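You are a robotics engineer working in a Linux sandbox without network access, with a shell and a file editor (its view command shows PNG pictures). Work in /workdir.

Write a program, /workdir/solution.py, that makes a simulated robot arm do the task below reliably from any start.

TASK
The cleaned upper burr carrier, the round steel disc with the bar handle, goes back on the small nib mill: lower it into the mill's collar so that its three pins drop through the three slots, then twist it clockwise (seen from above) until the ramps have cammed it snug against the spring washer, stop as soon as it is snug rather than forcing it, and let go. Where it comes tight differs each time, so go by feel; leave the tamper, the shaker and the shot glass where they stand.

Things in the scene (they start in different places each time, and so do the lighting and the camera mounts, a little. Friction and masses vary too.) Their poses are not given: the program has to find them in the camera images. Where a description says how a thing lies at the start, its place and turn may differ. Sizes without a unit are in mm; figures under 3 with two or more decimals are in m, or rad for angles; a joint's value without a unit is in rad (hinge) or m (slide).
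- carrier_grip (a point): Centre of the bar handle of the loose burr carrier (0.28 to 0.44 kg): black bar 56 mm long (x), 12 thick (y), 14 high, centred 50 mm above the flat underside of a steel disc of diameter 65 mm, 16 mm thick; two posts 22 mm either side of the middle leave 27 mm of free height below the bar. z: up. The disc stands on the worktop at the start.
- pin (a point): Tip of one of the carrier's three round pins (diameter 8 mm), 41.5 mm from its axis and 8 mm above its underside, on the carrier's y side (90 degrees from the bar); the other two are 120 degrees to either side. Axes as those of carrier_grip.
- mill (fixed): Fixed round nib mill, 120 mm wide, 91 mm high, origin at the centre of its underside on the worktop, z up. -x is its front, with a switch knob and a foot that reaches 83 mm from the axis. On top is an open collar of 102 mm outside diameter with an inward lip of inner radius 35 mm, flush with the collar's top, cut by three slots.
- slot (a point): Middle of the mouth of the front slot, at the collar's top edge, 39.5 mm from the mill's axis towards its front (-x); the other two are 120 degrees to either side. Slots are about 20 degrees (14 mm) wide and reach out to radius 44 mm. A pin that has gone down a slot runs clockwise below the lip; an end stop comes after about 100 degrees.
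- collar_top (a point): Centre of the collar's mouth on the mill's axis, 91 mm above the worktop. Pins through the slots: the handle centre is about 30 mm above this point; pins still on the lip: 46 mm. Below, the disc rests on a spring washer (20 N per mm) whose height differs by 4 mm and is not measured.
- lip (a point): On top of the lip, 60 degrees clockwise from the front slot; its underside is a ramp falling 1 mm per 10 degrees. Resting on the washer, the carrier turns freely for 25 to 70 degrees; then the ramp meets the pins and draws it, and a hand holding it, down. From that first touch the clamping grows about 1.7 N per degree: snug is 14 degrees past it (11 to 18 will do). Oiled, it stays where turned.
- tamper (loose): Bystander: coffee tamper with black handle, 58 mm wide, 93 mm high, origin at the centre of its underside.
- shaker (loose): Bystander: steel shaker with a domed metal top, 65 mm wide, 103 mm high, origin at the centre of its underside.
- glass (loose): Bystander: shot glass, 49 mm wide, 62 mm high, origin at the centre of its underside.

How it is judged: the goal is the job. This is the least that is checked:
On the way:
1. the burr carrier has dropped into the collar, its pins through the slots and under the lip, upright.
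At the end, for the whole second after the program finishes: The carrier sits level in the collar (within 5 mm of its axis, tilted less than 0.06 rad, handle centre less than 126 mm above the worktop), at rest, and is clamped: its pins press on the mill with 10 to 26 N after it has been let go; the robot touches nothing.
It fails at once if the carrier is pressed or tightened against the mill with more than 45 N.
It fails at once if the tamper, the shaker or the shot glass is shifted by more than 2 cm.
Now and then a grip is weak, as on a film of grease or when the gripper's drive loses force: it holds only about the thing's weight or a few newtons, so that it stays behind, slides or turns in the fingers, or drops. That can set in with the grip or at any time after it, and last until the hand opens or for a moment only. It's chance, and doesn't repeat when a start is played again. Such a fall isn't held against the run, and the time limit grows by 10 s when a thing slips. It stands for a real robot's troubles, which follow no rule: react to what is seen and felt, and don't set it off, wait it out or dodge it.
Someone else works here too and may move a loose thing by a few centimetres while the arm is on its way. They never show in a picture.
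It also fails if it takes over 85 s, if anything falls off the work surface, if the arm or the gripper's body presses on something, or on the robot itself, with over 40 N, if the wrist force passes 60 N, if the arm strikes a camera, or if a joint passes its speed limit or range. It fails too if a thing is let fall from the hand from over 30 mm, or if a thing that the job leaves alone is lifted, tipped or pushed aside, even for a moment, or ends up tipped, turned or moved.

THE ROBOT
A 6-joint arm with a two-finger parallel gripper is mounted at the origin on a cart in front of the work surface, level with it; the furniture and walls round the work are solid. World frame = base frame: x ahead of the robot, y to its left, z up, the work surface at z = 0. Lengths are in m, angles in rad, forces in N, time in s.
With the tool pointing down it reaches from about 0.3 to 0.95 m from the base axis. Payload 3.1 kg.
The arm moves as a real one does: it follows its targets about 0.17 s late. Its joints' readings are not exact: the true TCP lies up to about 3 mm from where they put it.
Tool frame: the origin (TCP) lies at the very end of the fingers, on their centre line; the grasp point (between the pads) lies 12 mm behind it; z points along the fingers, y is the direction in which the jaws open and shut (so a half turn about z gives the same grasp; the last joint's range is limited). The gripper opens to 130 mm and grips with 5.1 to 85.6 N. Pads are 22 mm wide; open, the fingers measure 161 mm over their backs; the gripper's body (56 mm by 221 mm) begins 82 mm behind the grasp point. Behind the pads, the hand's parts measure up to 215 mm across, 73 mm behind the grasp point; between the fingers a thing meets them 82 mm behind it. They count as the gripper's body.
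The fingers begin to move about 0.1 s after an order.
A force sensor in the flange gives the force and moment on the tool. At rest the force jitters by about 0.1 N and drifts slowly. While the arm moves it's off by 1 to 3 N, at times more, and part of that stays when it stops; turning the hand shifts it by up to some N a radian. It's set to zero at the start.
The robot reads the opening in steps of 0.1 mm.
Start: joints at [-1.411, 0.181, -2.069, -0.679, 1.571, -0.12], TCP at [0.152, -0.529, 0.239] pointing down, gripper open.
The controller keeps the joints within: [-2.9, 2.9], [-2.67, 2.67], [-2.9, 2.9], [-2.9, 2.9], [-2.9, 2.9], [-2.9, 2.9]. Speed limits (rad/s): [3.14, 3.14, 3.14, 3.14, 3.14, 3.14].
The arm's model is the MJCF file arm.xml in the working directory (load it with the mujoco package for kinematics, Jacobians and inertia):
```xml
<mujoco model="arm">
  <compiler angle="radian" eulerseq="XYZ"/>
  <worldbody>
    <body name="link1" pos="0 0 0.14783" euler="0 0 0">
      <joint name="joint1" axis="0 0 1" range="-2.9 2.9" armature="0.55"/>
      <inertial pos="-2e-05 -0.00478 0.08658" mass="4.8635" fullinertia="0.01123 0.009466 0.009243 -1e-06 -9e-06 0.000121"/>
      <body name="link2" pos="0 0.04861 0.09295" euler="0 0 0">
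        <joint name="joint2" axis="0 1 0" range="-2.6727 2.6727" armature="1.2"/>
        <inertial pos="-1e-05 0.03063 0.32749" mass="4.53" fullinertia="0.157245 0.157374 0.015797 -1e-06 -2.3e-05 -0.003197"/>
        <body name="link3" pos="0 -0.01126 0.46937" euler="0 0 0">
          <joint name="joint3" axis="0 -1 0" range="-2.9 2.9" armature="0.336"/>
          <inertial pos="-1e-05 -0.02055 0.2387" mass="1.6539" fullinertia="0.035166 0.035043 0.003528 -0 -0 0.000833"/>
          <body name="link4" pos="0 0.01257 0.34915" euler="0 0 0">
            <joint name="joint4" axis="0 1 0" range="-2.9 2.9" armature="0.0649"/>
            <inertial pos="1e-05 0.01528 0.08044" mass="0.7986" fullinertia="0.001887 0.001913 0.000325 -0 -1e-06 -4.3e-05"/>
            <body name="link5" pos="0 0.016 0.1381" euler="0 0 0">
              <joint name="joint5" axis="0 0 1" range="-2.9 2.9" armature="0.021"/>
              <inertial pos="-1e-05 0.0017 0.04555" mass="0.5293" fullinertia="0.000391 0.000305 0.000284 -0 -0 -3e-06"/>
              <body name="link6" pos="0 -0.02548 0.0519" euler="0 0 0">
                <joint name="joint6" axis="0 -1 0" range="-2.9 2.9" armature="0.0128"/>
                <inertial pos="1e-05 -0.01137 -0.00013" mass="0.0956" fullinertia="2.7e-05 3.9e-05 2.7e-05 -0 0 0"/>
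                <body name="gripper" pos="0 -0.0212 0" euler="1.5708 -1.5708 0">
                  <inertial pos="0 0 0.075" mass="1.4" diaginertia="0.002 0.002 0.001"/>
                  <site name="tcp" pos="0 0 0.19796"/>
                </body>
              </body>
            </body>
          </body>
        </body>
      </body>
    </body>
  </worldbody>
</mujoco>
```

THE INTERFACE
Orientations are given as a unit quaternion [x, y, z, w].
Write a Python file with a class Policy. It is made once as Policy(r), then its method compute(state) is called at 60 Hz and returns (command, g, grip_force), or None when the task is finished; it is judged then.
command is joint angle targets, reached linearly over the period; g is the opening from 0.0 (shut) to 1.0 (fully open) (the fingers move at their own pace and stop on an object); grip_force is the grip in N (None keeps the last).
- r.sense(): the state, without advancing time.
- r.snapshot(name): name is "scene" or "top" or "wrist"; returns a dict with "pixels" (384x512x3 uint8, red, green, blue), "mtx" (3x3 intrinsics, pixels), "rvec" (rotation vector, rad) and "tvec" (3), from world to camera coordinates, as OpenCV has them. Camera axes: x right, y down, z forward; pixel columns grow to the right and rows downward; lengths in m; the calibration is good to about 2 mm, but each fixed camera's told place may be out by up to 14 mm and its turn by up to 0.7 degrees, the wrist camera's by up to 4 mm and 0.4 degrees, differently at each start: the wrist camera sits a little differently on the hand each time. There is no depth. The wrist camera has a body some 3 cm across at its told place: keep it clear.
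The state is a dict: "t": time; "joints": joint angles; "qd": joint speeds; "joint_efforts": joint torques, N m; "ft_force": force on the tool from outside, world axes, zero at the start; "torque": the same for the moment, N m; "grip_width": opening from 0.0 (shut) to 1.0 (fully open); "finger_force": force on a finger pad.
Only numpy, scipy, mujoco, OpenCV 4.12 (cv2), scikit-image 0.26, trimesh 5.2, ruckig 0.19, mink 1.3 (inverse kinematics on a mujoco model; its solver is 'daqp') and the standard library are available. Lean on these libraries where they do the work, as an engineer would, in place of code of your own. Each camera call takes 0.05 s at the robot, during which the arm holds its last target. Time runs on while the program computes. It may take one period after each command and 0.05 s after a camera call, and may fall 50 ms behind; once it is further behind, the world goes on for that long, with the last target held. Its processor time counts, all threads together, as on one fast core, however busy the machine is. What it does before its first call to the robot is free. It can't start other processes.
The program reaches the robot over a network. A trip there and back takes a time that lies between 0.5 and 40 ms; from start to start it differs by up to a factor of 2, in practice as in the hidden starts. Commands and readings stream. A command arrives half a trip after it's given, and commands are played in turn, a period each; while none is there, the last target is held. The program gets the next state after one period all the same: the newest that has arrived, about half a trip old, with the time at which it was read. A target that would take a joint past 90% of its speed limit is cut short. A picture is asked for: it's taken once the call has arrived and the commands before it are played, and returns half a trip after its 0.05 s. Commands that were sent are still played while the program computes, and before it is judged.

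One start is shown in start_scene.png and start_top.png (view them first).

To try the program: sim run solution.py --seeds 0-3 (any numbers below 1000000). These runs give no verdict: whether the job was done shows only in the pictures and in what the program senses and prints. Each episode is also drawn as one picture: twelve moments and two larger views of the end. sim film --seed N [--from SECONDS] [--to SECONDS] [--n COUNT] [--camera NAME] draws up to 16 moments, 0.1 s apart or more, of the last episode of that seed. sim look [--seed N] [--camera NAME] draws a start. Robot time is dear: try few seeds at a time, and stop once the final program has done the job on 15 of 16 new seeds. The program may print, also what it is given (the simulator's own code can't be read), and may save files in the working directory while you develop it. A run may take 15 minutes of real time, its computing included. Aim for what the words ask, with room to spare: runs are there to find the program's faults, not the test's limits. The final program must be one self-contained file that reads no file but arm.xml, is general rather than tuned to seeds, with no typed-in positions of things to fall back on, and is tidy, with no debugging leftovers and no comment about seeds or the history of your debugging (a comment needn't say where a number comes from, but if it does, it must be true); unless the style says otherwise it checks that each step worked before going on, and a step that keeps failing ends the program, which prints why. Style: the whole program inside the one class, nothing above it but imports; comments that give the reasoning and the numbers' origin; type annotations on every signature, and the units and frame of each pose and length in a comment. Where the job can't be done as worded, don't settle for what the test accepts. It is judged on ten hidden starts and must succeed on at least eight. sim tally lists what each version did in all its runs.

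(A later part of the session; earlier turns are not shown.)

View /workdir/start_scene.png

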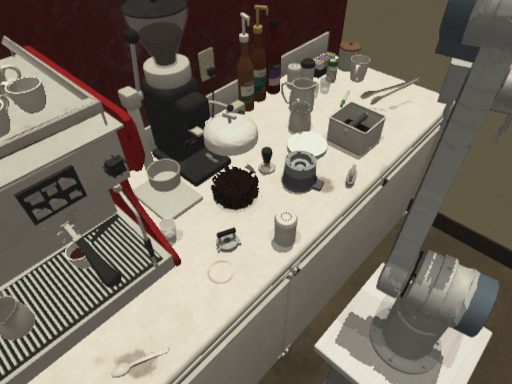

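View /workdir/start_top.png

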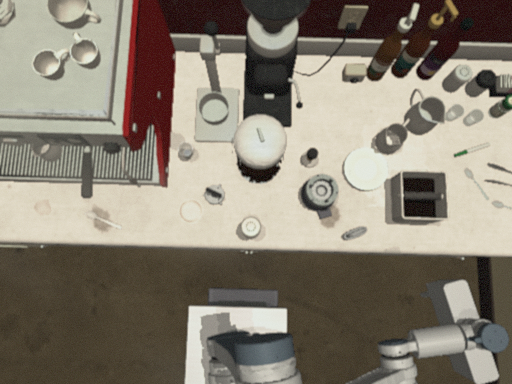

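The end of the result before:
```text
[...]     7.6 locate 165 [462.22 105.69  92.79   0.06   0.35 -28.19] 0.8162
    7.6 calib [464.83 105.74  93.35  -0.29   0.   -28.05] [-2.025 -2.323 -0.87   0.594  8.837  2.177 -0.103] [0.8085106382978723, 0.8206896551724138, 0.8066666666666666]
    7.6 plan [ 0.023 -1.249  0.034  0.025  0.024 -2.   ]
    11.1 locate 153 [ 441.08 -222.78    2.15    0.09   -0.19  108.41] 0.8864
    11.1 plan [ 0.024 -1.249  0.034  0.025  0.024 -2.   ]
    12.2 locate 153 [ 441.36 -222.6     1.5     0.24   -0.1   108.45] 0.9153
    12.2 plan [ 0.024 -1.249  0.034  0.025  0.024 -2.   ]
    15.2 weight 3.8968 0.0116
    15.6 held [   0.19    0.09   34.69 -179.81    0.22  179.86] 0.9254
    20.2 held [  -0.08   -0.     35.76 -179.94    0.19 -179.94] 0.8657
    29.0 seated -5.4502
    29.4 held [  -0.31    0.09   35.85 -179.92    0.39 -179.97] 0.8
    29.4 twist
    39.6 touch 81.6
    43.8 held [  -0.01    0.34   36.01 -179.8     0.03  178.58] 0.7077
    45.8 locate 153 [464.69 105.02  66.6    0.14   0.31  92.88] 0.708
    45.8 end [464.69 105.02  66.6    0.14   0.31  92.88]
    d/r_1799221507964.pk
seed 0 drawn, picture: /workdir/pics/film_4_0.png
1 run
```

```bash
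cd /workdir; cat > pl.py <<'E'
import pickle,glob,sys,numpy as np,cv2
def plot(series,x,W=1400,H=170):
    out=[]
    for name,ys in series:
        im=np.full((H,W,3),255,np.uint8); ys=np.atleast_2d(ys); lo,hi=ys.min(),ys.max(); hi+=1e-9
        X=lambda v:60+(v-x.min())/np.ptp(x)*(W-70)
        for v in np.linspace(lo,hi,5):
            y=int(H-15-(v-lo)/(hi-lo)*(H-25)); cv2.line(im,(60,y),(W,y),(225,)*3); cv2.putText(im,'%.4g'%v,(0,y+3),0,.4,(0,0,0))
        st=10**np.floor(np.log10(np.ptp(x)/4))
        for v in np.arange(np.ceil(x.min()/st)*st,x.max(),st): cv2.line(im,(int(X(v)),0),(int(X(v)),H-12),(225,)*3); cv2.putText(im,'%g'%round(v,3),(int(X(v))-8,H-2),0,.35,(0,0,0))
        for y,c in zip(ys,[(200,0,0),(0,0,220),(0,150,0),(0,160,200)]): cv2.polylines(im,[np.c_[X(x),H-15-(y-lo)/(hi-lo)*(H-25)].astype(np.int32)],False,c)
        cv2.putText(im,name,(70,20),0,.55,(0,0,0)); out.append(im)
    return np.vstack(out)
if __name__=='__main__':
    f=sorted(glob.glob('d/r_*'))[int(sys.argv[1])]; S,L,N=pickle.load(open(f,'rb'))
    L=L[(L[:,0]>float(sys.argv[2]))&(L[:,0]<float(sys.argv[3]))]
    cv2.imwrite('a.png',plot([('z cmd,meas',L[:,[3,7]].T*1e3),('yaw',np.degrees(np.unwrap(L[:,[4,8]].T))),('xy err',(L[:,5:7]-L[:,1:3]).T*1e3),('Fxy',L[:,9:11].T),('Fz',L[:,11]),('Mxy',L[:,12:14].T),('Mz',L[:,14]),('width',L[:,15]*1e3),('ff',L[:,16])],L[:,0]))
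E
python pl.py -1 21 44
```

View /workdir/a.png

View /workdir/pics/film_4_0.png

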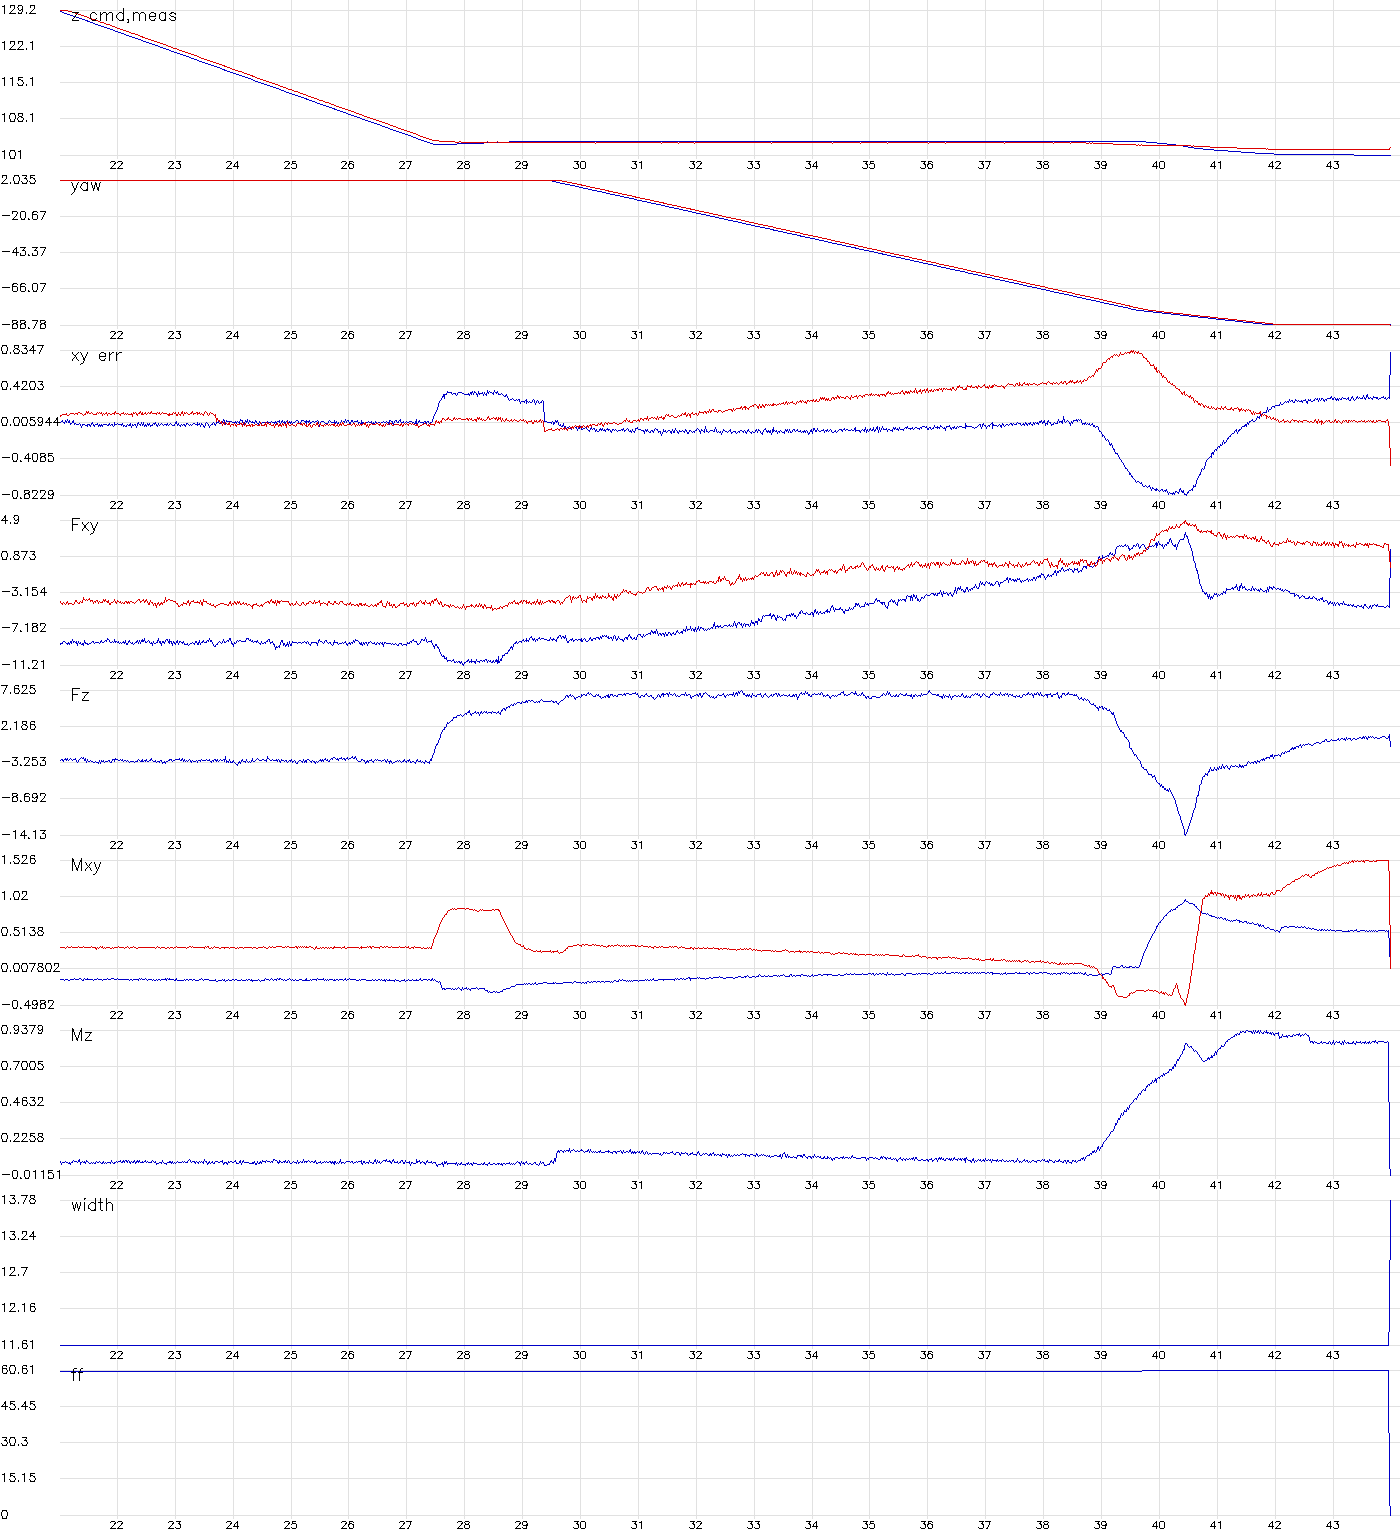

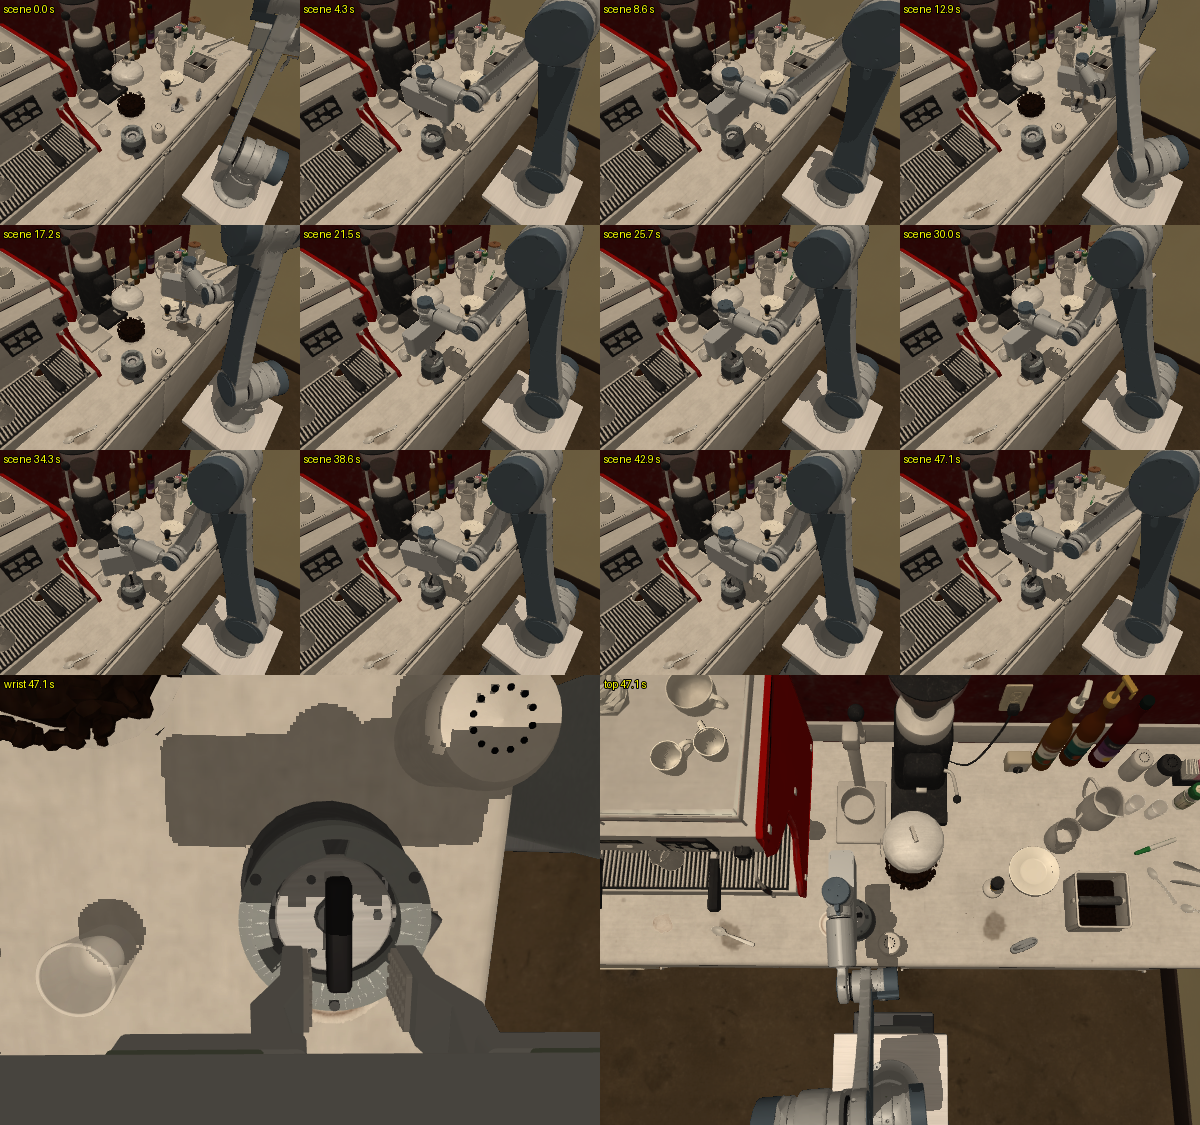

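```bash
cd /workdir; cat > pl2.py <<'E'
from pl import *
f=sorted(glob.glob('d/r_*'))[int(sys.argv[1])]; S,L,N=pickle.load(open(f,'rb'))
L=L[(L[:,0]>float(sys.argv[2]))&(L[:,0]<float(sys.argv[3]))]
cv2.imwrite('a.png',plot([('z cmd,meas',L[:,[3,7]].T*1e3),('yaw',np.degrees(np.unwrap(L[:,[4,8]].T))),('yawerr',np.degrees(L[:,8]-L[:,4])),('Fz',L[:,11]),('Mz',L[:,14]),('Fxy',L[:,9:11].T)],L[:,0],H=240))
E
python pl2.py -1 27.2 43.8
```

View /workdir/a.png

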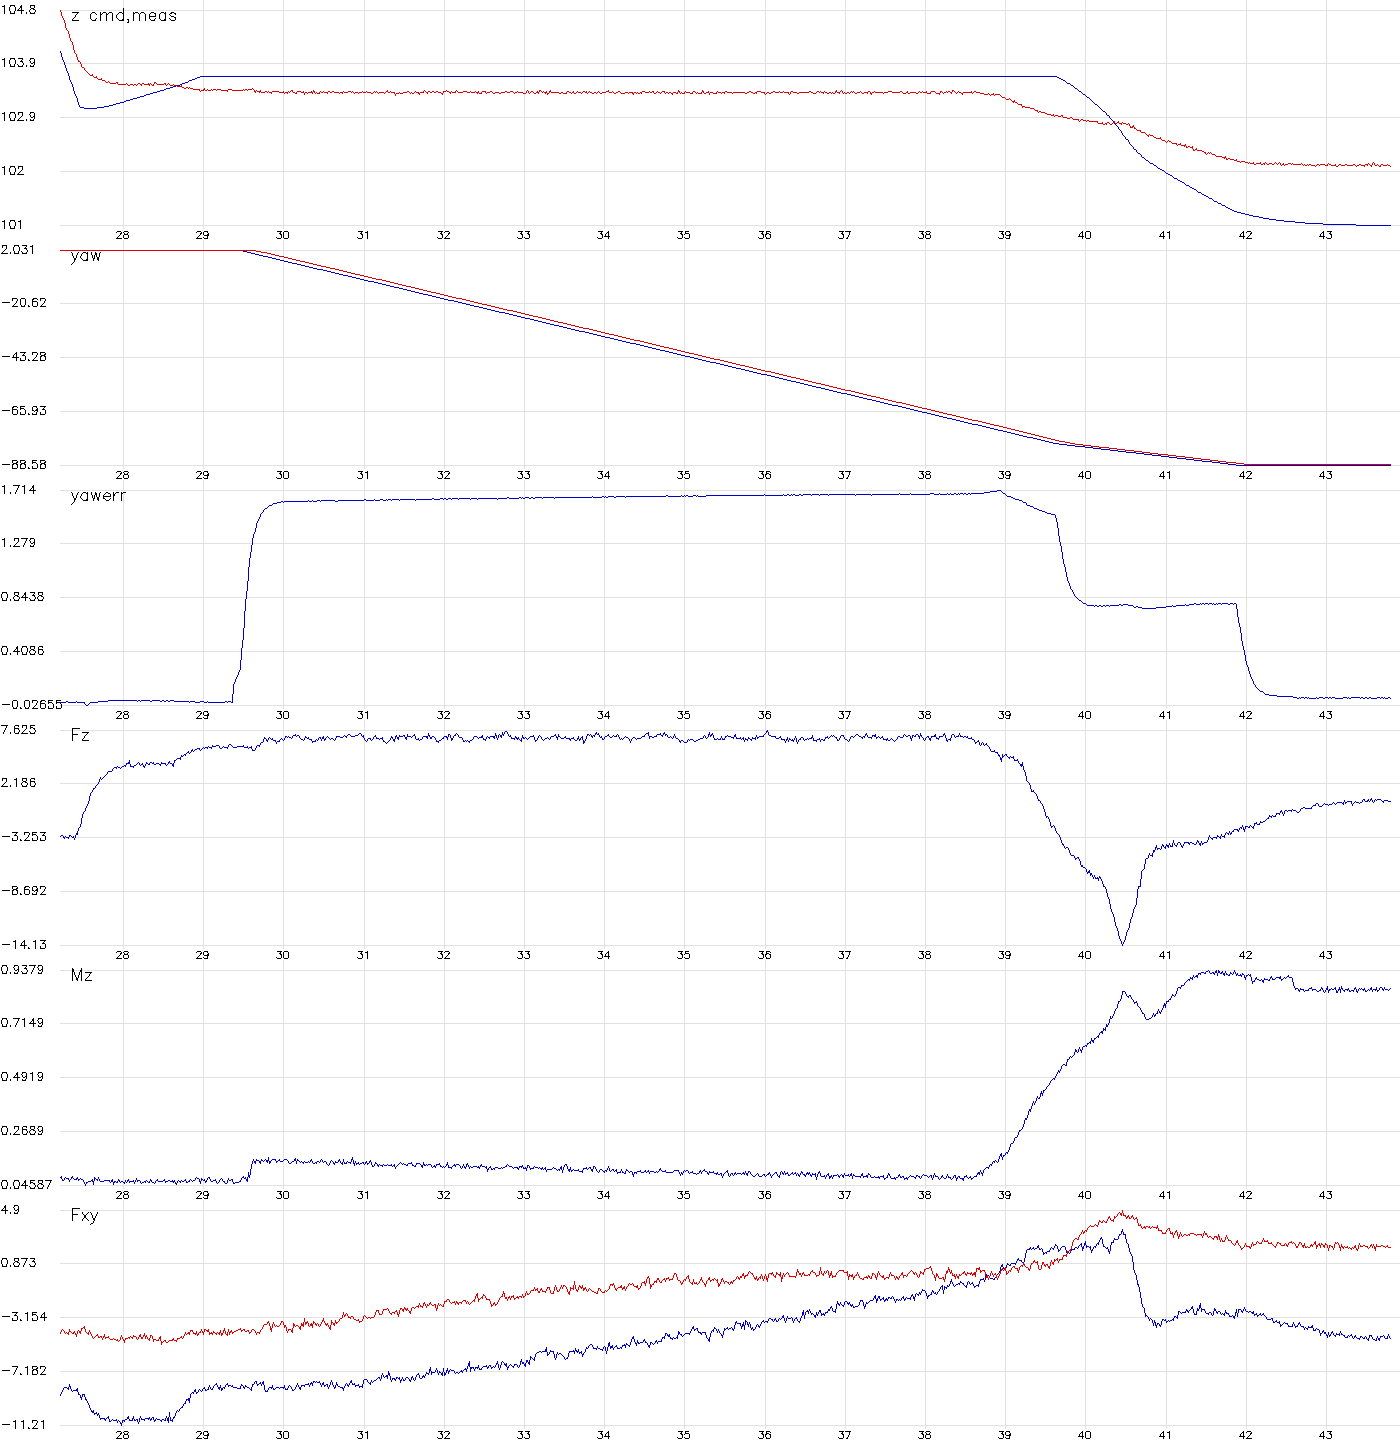

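```bash
cd /workdir; cat base.py > probe2.py; cat >> probe2.py <<'E'
class Policy(Base):
    def touch(s,start,d,dist,tag):
        yield from s.move(start); yield from s.wait(.4)
        f0=np.mean([l[9:12] for l in s.log[-8:]],0); n=0
        while n*.012/60<dist and np.linalg.norm(s.st['ft_force']-f0)<4.5:
            s.x[:2]+=d*.012/60; n+=1; yield
        p,R=s.fk(s.st['joints']); print(tag,'hit' if n*.012/60<dist else 'none','tcp',p.round(4),'end',(p[:2]+d*.1105).round(4),(s.st['ft_force']-f0).round(1))
        yield from s.move(start)
    def main(s):
        s.g=0.
        yield from s.move((.40,-.3,.3,0))
        J=np.array([.627,-.056])
        for a,z in((245,.11),(220,.07),(180,.04),(180,.11),(140,.11)):
            u=np.array([np.cos(np.radians(a)),np.sin(np.radians(a))]); yaw=np.radians(a-180-90)
            st=np.r_[J+u*.228,z,yaw]
            yield from s.move(np.r_[s.x[:2],.28,s.x[3]]); yield from s.move(np.r_[st[:2],.28,yaw])
            yield from s.touch(st,-u,.065,f'jar {a}')
        for st,d in(((.50,.11,.11,0),(0,1)),((.54,.115,.11,0),(0,1)),((.40,.27,.11,-np.pi/2),(1,0)),((.40,.27,.04,-np.pi/2),(1,0))):
            if st[1]>.2 and s.x[1]<.2: yield from s.move((.40,.115,.125,0)); yield from s.move((.39,.27,.125,-np.pi/2))
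            yield from s.touch(np.array(st),np.array(d),.06,'machine')
E
sim run probe2.py --seeds 0
```

```text
seed 0: ran (71.81 s)
  peaks (forces smoothed over 0.04 s; joint_speed as a share of its limit): {'wrist_N': 14.65, 'joint_speed': 0.59}
  printed:
    jar 245 hit tcp [ 0.5458 -0.229   0.1097] end [ 0.5925 -0.1289] [-2.2 -4.1 -1.1]
    jar 220 hit tcp [ 0.48   -0.1798  0.07  ] end [ 0.5646 -0.1088] [-3.3 -3.6  0.4]
    jar 180 hit tcp [ 0.4333 -0.056   0.04  ] end [ 0.5438 -0.056 ] [-6.7  0.2  1.2]
    jar 180 hit tcp [ 0.434  -0.0561  0.1099] end [ 0.5445 -0.0561] [-5.3  0.6  1.4]
    jar 140 hit tcp [0.479  0.0688 0.1099] end [ 0.5636 -0.0022] [-4.5  1.   1.5]
    machine none tcp [0.5   0.168 0.11 ] end [0.5    0.2785] [ 0.2 -0.7 -0.2]
    machine none tcp [0.54  0.173 0.11 ] end [0.54   0.2835] [ 0.4 -0.6  0.3]
    machine none tcp [0.458 0.27  0.11 ] end [0.5685 0.27  ] [ 0.1  0.1 -0.1]
    machine none tcp [0.458 0.27  0.04 ] end [0.5685 0.27  ] [-0.3 -0.1 -0.3]
seed 0 drawn, picture: /workdir/pics/film_5_0.png
1 run
```

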